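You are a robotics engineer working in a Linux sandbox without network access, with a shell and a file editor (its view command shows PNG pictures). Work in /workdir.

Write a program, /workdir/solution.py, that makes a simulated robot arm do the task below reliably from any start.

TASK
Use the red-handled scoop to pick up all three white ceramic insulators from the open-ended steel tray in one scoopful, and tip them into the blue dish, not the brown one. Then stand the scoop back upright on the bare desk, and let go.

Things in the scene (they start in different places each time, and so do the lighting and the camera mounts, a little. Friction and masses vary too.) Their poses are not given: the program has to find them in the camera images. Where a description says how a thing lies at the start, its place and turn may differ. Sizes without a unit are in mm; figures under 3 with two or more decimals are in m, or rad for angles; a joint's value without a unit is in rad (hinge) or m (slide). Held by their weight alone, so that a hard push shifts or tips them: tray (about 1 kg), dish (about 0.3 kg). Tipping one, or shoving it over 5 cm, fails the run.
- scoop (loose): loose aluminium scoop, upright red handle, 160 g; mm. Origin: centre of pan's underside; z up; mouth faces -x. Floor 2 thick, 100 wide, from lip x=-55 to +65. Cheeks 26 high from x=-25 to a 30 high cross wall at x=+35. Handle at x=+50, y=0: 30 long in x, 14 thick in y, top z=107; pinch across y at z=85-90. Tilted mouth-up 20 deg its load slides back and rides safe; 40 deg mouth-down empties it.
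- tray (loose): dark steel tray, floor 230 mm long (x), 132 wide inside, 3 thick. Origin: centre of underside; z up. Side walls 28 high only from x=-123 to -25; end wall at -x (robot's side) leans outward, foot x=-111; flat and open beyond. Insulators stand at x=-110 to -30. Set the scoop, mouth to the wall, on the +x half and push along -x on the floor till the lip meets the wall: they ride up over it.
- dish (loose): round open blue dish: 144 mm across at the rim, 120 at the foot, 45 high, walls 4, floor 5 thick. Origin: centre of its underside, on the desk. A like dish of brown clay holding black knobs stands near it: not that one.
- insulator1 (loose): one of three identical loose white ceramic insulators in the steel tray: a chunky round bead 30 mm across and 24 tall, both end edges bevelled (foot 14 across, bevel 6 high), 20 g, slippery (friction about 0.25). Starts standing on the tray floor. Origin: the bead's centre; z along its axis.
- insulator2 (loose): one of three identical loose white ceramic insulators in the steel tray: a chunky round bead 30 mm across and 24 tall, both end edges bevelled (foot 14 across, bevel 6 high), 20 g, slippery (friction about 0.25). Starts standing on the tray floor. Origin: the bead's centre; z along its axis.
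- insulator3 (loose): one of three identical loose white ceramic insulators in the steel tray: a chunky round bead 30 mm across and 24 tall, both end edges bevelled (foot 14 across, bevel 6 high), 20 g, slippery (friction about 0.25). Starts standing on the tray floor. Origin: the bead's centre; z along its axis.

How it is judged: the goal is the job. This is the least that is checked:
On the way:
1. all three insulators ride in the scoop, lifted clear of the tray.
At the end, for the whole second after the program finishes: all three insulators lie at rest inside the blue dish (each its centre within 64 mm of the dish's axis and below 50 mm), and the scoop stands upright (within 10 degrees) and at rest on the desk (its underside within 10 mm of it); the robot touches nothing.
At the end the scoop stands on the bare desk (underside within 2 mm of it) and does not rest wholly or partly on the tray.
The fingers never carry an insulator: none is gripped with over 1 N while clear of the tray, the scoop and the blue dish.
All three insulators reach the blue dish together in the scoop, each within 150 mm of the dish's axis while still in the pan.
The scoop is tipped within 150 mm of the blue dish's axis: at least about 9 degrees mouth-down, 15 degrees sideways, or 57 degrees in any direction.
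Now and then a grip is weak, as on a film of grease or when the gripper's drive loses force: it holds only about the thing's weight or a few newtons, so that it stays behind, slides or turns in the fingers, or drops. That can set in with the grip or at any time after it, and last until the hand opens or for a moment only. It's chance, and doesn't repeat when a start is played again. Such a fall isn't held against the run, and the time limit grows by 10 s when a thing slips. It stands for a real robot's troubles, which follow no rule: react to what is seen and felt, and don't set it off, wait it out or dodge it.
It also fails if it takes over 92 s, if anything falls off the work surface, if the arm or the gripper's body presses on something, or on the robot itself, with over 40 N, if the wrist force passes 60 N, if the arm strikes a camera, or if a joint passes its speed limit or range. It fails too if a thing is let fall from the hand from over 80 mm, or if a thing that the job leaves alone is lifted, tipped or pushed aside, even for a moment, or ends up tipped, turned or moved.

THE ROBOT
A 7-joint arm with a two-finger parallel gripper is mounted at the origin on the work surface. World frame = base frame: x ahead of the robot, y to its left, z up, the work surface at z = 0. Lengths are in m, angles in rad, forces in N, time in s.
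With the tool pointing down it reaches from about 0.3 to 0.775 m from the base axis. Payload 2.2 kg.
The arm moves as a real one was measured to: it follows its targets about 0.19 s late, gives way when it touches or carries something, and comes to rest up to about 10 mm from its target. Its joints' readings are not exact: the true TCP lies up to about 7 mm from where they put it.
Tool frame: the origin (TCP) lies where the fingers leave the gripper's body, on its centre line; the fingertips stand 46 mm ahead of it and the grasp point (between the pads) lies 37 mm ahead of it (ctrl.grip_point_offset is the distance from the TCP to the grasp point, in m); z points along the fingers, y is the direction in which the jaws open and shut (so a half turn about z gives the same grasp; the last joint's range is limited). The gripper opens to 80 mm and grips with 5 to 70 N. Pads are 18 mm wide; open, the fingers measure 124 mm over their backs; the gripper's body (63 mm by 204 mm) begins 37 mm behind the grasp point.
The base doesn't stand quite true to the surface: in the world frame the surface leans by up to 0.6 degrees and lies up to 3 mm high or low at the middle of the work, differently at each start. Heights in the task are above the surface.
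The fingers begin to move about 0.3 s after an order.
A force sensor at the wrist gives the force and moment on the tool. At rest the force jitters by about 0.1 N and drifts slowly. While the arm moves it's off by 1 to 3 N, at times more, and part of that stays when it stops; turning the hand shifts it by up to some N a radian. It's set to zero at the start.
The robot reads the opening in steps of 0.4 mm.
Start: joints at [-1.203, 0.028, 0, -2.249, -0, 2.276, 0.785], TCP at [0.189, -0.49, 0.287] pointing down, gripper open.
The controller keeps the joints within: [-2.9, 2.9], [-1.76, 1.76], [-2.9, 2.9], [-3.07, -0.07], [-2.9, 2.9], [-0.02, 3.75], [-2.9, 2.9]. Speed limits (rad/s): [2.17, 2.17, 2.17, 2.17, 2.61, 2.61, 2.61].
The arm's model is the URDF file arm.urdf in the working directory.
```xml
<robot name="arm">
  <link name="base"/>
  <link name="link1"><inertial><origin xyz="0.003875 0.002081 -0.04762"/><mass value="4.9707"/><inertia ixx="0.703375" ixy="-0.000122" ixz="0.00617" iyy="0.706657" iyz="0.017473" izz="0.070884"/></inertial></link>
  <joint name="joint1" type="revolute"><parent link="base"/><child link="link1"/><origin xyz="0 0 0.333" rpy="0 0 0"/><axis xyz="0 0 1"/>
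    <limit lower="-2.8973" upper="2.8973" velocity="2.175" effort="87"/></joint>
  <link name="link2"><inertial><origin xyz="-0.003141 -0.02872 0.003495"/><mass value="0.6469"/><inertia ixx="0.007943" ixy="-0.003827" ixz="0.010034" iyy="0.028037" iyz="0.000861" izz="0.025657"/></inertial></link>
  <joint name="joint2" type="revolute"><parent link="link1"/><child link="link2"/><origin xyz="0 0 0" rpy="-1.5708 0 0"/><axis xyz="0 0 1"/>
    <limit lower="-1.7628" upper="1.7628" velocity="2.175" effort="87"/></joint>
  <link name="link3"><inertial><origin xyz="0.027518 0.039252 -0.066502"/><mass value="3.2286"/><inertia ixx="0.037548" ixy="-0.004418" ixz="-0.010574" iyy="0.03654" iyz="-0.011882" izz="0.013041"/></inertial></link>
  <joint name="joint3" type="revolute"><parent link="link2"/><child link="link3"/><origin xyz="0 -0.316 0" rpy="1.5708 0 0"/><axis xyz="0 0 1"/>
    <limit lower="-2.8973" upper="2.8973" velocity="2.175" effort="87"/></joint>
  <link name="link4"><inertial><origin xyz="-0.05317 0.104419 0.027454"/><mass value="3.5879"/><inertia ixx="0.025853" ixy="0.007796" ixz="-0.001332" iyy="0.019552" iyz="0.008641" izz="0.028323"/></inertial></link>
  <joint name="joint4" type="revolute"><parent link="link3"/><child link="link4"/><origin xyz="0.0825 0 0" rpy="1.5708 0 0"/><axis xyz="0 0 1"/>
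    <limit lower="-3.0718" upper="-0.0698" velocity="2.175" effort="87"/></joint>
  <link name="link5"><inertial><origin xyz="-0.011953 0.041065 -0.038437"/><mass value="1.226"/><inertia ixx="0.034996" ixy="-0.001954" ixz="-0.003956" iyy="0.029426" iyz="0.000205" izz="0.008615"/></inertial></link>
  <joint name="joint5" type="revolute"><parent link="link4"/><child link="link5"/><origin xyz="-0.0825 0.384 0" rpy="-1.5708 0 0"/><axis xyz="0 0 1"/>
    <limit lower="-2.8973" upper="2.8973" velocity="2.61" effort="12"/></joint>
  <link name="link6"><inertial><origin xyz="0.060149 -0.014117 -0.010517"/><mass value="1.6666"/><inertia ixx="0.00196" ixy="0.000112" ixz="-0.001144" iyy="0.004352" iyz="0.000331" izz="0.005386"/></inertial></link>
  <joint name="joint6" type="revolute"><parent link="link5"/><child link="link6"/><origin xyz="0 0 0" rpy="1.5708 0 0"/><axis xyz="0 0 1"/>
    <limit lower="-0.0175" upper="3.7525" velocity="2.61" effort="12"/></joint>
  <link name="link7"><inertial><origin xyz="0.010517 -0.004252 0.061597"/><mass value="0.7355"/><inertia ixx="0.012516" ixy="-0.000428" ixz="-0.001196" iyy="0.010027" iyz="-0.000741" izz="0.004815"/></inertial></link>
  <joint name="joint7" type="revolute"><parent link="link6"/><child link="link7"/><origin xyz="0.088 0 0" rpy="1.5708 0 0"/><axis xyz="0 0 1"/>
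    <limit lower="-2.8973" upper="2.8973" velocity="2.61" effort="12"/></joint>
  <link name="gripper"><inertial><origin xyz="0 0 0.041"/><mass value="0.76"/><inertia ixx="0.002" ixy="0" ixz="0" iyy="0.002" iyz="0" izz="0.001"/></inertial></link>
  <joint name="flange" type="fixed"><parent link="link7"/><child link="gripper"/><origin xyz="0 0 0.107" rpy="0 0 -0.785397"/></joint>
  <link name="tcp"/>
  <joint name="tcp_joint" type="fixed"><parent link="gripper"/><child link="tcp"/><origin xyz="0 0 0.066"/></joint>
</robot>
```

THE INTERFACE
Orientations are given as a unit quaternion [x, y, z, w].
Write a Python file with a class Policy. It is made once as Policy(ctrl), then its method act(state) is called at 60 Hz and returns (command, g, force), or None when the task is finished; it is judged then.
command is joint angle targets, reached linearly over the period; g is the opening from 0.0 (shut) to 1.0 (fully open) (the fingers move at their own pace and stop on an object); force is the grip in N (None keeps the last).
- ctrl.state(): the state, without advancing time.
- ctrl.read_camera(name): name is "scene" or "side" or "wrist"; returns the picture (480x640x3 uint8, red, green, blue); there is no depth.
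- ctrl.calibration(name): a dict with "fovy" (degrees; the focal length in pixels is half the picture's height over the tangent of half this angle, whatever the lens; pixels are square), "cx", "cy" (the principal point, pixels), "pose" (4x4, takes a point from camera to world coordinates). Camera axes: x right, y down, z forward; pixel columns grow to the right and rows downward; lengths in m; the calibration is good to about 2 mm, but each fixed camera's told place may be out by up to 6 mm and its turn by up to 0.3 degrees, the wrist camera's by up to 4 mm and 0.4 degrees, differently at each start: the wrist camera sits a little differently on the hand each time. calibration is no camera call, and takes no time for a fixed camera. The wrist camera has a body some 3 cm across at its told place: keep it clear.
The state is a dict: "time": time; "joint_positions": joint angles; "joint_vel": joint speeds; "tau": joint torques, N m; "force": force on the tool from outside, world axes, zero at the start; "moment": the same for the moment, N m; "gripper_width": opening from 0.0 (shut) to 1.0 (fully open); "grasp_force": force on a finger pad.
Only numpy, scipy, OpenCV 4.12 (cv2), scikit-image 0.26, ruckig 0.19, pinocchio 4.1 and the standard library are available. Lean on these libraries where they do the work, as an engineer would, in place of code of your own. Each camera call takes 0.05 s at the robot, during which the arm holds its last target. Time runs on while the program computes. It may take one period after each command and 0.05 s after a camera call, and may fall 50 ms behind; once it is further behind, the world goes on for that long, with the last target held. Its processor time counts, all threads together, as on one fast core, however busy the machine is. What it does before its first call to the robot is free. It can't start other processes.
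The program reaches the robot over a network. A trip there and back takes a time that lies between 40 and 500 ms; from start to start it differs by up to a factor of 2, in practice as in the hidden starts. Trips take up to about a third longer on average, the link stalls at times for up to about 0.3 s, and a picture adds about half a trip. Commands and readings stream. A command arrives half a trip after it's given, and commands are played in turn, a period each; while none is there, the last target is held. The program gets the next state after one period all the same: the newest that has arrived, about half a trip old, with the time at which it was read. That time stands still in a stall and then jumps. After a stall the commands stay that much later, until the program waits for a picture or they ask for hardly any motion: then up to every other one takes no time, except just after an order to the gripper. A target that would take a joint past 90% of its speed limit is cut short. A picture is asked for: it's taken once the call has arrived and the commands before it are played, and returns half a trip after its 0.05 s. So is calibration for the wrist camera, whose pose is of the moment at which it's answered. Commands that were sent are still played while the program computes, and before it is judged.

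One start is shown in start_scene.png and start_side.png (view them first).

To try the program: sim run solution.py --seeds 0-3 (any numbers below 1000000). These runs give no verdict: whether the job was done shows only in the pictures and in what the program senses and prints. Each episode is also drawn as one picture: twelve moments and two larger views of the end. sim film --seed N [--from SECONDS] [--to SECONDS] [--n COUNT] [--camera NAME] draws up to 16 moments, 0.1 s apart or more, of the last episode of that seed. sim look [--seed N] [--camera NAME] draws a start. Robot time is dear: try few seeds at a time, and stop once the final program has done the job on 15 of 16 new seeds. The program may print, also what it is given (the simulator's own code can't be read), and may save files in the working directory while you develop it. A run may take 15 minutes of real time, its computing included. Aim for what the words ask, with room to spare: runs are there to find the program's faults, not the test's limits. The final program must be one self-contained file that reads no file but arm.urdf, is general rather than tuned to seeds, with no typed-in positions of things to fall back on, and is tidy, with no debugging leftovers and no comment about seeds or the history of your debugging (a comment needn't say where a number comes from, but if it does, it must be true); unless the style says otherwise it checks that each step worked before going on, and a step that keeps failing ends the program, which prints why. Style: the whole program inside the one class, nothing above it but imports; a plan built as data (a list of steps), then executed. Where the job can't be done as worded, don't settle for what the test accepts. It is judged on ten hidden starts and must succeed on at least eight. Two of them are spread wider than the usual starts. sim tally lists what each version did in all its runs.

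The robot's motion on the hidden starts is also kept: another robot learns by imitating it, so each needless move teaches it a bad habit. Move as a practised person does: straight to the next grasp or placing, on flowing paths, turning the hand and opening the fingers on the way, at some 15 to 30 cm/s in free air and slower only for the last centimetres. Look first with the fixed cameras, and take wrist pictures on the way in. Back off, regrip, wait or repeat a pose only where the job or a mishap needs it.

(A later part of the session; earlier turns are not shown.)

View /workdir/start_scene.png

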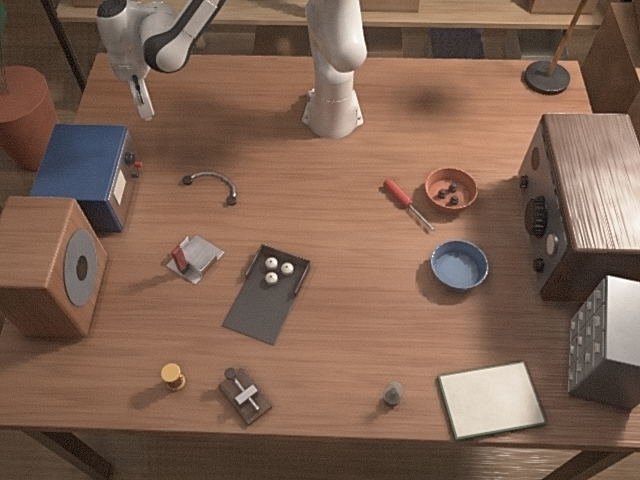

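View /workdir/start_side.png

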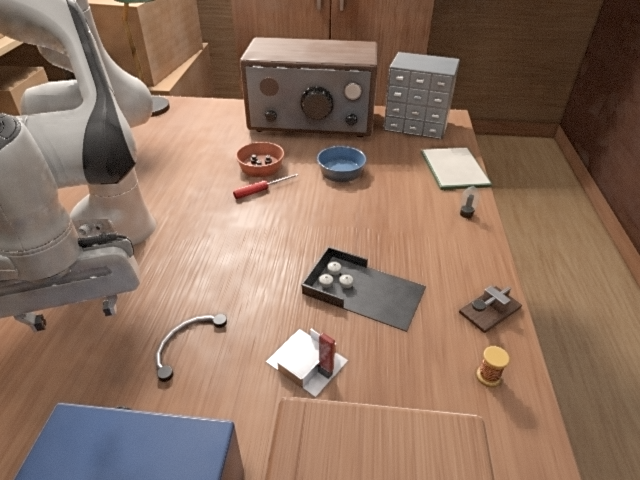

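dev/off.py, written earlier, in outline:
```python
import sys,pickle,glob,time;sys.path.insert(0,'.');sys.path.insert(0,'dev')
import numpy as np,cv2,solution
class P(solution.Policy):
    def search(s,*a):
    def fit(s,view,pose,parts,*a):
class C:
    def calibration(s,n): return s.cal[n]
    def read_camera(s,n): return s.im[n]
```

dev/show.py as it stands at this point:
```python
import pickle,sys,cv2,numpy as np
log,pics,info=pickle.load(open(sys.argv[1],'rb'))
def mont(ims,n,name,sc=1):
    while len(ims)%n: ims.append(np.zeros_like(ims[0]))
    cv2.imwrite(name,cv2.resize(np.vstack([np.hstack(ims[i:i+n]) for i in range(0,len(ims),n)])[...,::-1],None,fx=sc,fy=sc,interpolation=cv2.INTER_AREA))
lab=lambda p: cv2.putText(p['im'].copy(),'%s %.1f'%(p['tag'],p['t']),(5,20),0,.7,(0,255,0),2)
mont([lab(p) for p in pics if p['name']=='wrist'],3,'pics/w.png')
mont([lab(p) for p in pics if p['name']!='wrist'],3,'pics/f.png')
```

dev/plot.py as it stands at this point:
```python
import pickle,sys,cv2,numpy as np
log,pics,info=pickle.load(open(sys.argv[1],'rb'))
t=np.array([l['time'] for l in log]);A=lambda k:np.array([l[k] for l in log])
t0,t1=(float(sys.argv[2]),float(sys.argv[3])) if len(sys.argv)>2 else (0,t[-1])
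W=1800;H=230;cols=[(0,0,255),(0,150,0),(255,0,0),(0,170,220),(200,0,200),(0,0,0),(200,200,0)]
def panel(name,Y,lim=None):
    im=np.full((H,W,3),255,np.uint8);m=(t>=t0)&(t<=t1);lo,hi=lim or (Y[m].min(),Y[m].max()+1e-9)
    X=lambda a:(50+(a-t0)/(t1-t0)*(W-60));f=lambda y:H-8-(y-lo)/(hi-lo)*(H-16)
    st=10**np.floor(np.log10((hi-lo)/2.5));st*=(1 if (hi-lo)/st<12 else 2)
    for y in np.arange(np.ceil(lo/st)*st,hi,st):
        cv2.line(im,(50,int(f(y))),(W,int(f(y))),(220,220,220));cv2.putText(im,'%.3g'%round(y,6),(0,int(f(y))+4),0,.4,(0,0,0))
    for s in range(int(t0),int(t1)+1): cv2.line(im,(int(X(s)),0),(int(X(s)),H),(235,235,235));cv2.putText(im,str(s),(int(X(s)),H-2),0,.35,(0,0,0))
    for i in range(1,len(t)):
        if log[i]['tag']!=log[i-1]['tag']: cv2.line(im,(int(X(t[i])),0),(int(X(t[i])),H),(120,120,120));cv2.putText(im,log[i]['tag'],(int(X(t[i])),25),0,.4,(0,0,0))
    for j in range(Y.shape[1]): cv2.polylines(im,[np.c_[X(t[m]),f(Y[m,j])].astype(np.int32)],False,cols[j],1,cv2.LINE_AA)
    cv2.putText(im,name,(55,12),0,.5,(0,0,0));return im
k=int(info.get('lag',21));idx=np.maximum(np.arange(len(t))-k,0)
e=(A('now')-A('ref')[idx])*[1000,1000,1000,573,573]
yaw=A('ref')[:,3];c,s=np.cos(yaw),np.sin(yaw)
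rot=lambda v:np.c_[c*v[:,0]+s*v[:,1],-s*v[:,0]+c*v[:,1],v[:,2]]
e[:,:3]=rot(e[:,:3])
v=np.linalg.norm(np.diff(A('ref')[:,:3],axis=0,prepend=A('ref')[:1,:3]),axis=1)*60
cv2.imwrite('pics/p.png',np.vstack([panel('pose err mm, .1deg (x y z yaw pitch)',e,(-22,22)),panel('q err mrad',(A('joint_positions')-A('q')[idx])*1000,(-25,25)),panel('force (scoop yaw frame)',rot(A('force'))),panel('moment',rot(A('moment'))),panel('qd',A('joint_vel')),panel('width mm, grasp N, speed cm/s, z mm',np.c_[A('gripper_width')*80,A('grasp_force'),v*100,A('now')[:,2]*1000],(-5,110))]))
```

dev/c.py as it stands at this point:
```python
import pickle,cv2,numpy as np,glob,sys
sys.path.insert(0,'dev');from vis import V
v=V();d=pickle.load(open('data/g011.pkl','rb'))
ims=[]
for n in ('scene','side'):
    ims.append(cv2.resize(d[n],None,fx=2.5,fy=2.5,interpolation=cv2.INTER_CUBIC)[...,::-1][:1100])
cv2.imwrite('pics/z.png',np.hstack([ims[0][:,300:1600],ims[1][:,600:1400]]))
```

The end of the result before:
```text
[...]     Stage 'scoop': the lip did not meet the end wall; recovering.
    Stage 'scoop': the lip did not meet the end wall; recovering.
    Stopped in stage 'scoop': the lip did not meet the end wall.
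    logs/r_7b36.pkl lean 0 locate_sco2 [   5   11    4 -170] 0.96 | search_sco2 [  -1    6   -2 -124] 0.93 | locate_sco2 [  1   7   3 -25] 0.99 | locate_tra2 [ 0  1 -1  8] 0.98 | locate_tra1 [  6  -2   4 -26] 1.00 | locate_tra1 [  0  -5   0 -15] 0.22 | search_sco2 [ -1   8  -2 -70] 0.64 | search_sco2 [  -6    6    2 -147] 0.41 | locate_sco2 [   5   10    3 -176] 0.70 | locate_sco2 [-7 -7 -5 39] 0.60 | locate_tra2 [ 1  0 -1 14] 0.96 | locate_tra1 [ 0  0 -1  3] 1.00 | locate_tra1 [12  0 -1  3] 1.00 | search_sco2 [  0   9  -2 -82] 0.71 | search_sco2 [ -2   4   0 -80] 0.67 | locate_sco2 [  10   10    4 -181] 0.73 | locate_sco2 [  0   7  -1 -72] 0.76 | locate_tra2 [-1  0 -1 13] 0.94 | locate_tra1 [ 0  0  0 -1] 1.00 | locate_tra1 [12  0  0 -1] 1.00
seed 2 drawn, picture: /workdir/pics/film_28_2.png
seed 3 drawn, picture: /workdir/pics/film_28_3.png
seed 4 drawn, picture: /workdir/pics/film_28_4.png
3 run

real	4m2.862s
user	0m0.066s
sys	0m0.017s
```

```bash
cd /workdir; cat > dev/show.py <<'E'
from off import *
log,pics,info=pickle.load(open(sys.argv[1],'rb'))
sel=[int(a) for a in sys.argv[2:]] or range(len(pics))
c=C();c.cal=info['cal'];p=solution.Policy(c);p.cameras=c.cal;p.mount=info['X'];ims=[]
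for i in sel:
    k=pics[i];c.st=k['st'];c.im={k['name']:k['im']};v=p.capture(k['name']);im=k['im'].copy()
    for pose,solids in k['fits']:
        for s in solids:
            for q in p.project(v,p.apply(p.frame(pose),p.outline(v,p.frame(pose),s)[0])): cv2.circle(im,tuple(np.round(q).astype(int)),1 if k['name']=='wrist' else 0,(0,255,0),-1)
    ims.append(cv2.putText(im,'%d %s %.1f qd %.2f'%(i,k['tag'],k['t'],np.abs(k['st']['joint_vel']).max()),(5,22),0,.75,(0,255,255),2))
n=3 if len(ims)<=6 else 4
while len(ims)%n: ims.append(np.zeros_like(ims[0]))
a=np.vstack([np.hstack(ims[i:i+n]) for i in range(0,len(ims),n)])[...,::-1];f=1600/a.shape[1]
cv2.imwrite('pics/w.png',cv2.resize(a,None,fx=f,fy=f,interpolation=cv2.INTER_AREA))
E
sed -i "s/panel('q err mrad',(A('joint_positions')-A('q')\[idx\])\*1000,(-25,25)),//; s/cv2.putText(im,log\[i\]\['tag'\],(int(X(t\[i\])),25)/cv2.putText(im,log[i]['tag'].split(':')[-1],(int(X(t[i])),25+12*(i%3))/; s/H=230/H=200/;s/W=1800/W=1600/" dev/plot.py
python dev/show.py logs/r_e73c.pkl && python dev/plot.py logs/r_e73c.pkl && echo ok
```

View /workdir/pics/w.png

View /workdir/pics/p.png

```text
Traceback (most recent call last):
  File "/workdir/dev/plot.py", line 18, in <module>
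    e=(A('now')-A('ref')[idx])*[1000,1000,1000,573,573]
      ~~~~~~~~~~~~~~~~~~~~~~~~^~~~~~~~~~~~~~~~~~~~~~~~~
ValueError: operands could not be broadcast together with shapes (1429,6) (5,)
```

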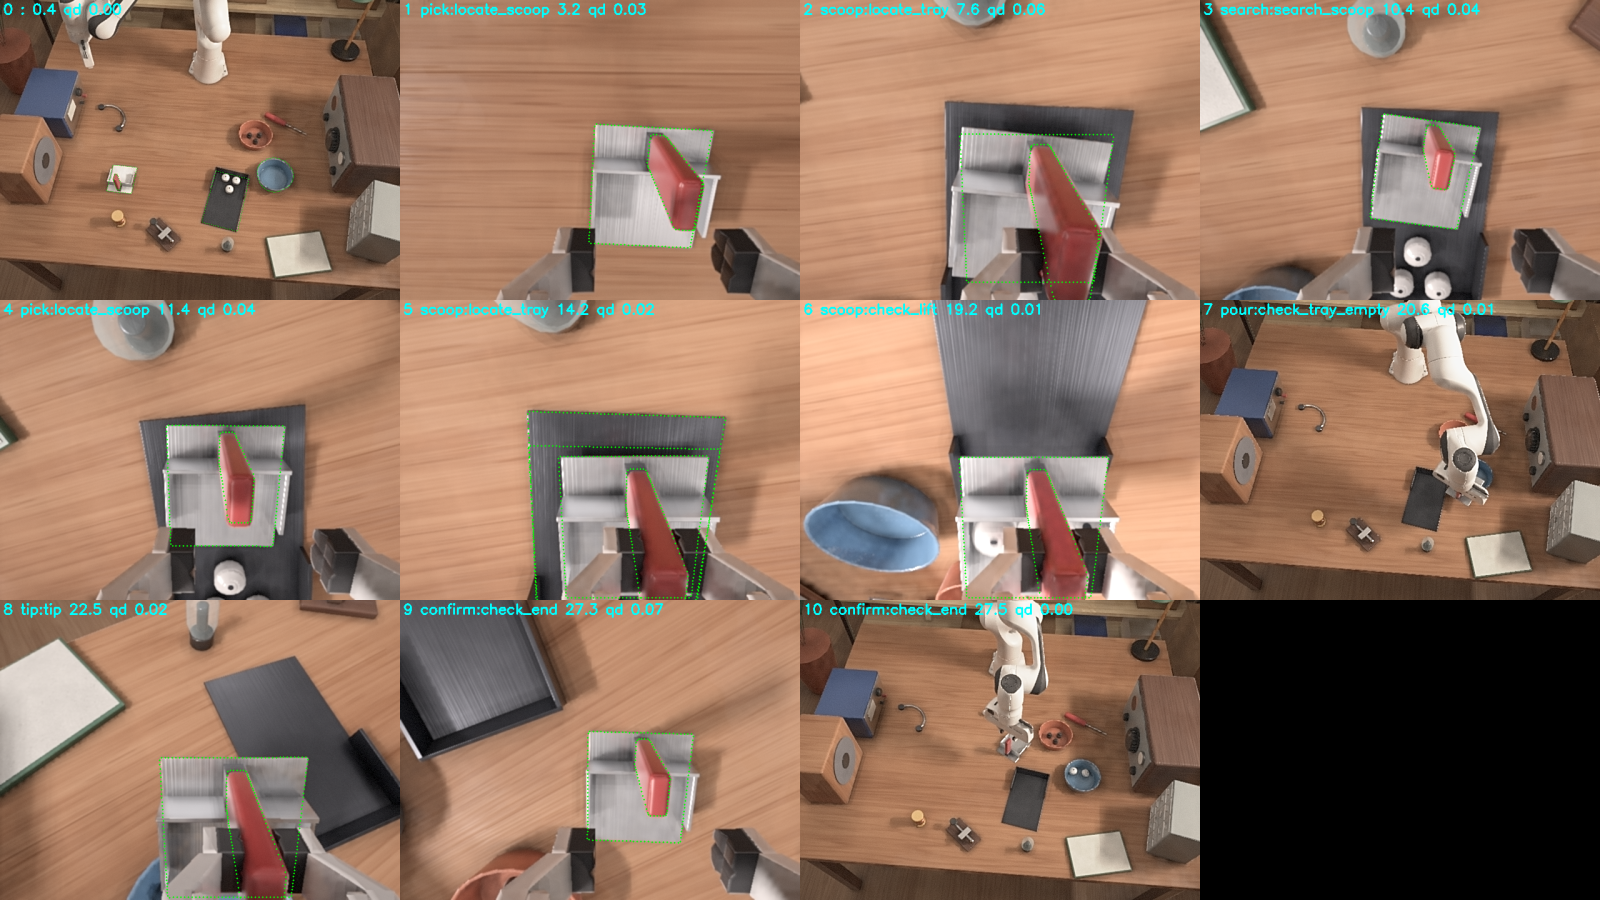

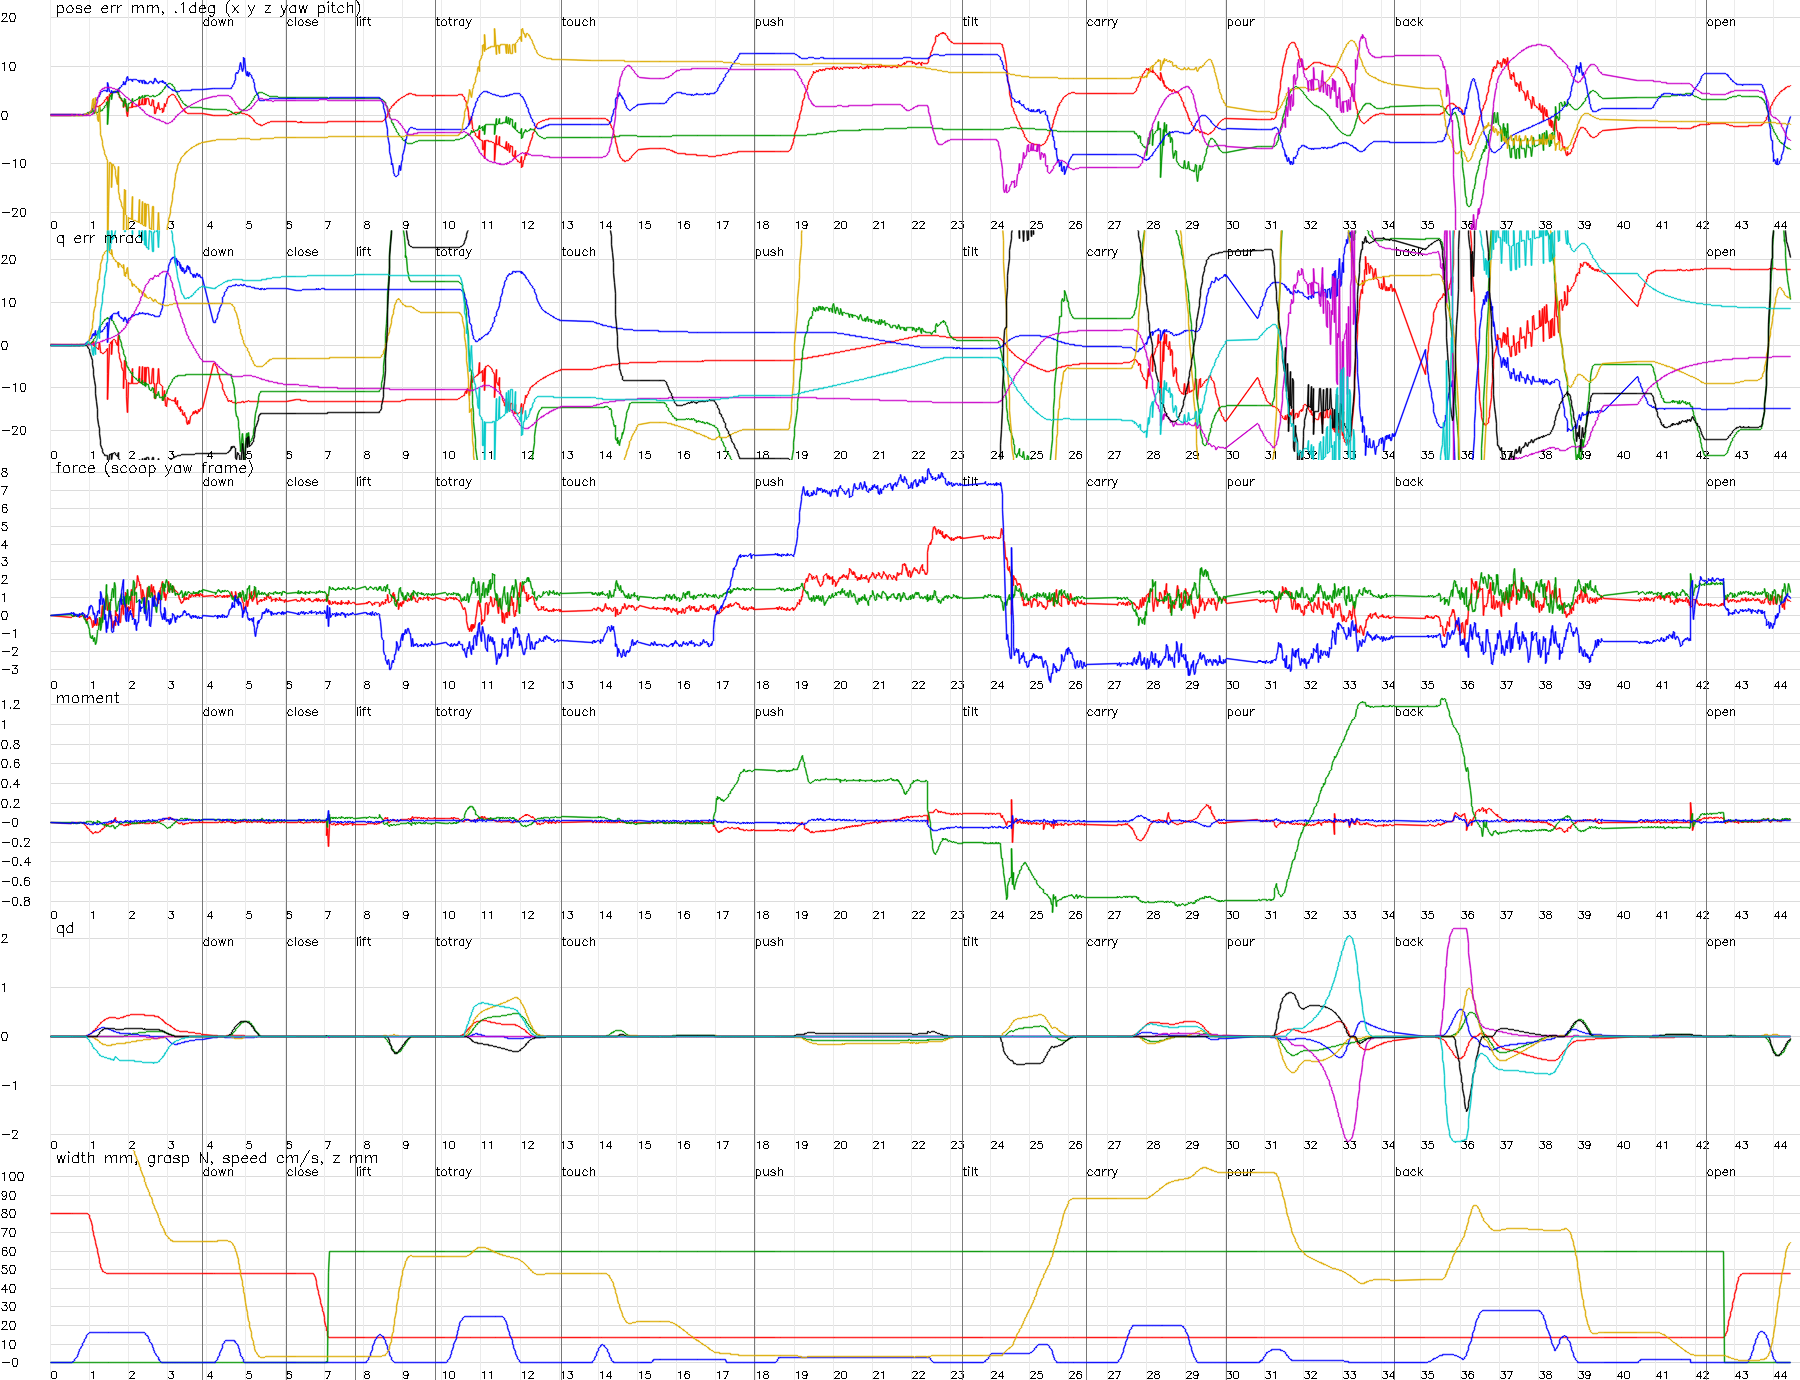

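```bash
cd /workdir; sed -i 's/\*\[1000,1000,1000,573,573\]/*[1000,1000,1000,573,573,573]/' dev/plot.py; python dev/plot.py logs/r_e73c.pkl && python - <<'E'
import pickle,cv2,numpy as np
ims=[]
for n in ('e73c','526c'):
    log,pics,info=pickle.load(open('logs/r_%s.pkl'%n,'rb'));ims.append(cv2.resize(pics[-1]['im'][150:380,300:560],None,fx=3,fy=3,interpolation=cv2.INTER_CUBIC))
cv2.imwrite('pics/z.png',np.hstack(ims)[...,::-1]);print('ok')
E
```

```text
ok
```

View /workdir/pics/p.png

View /workdir/pics/z.png

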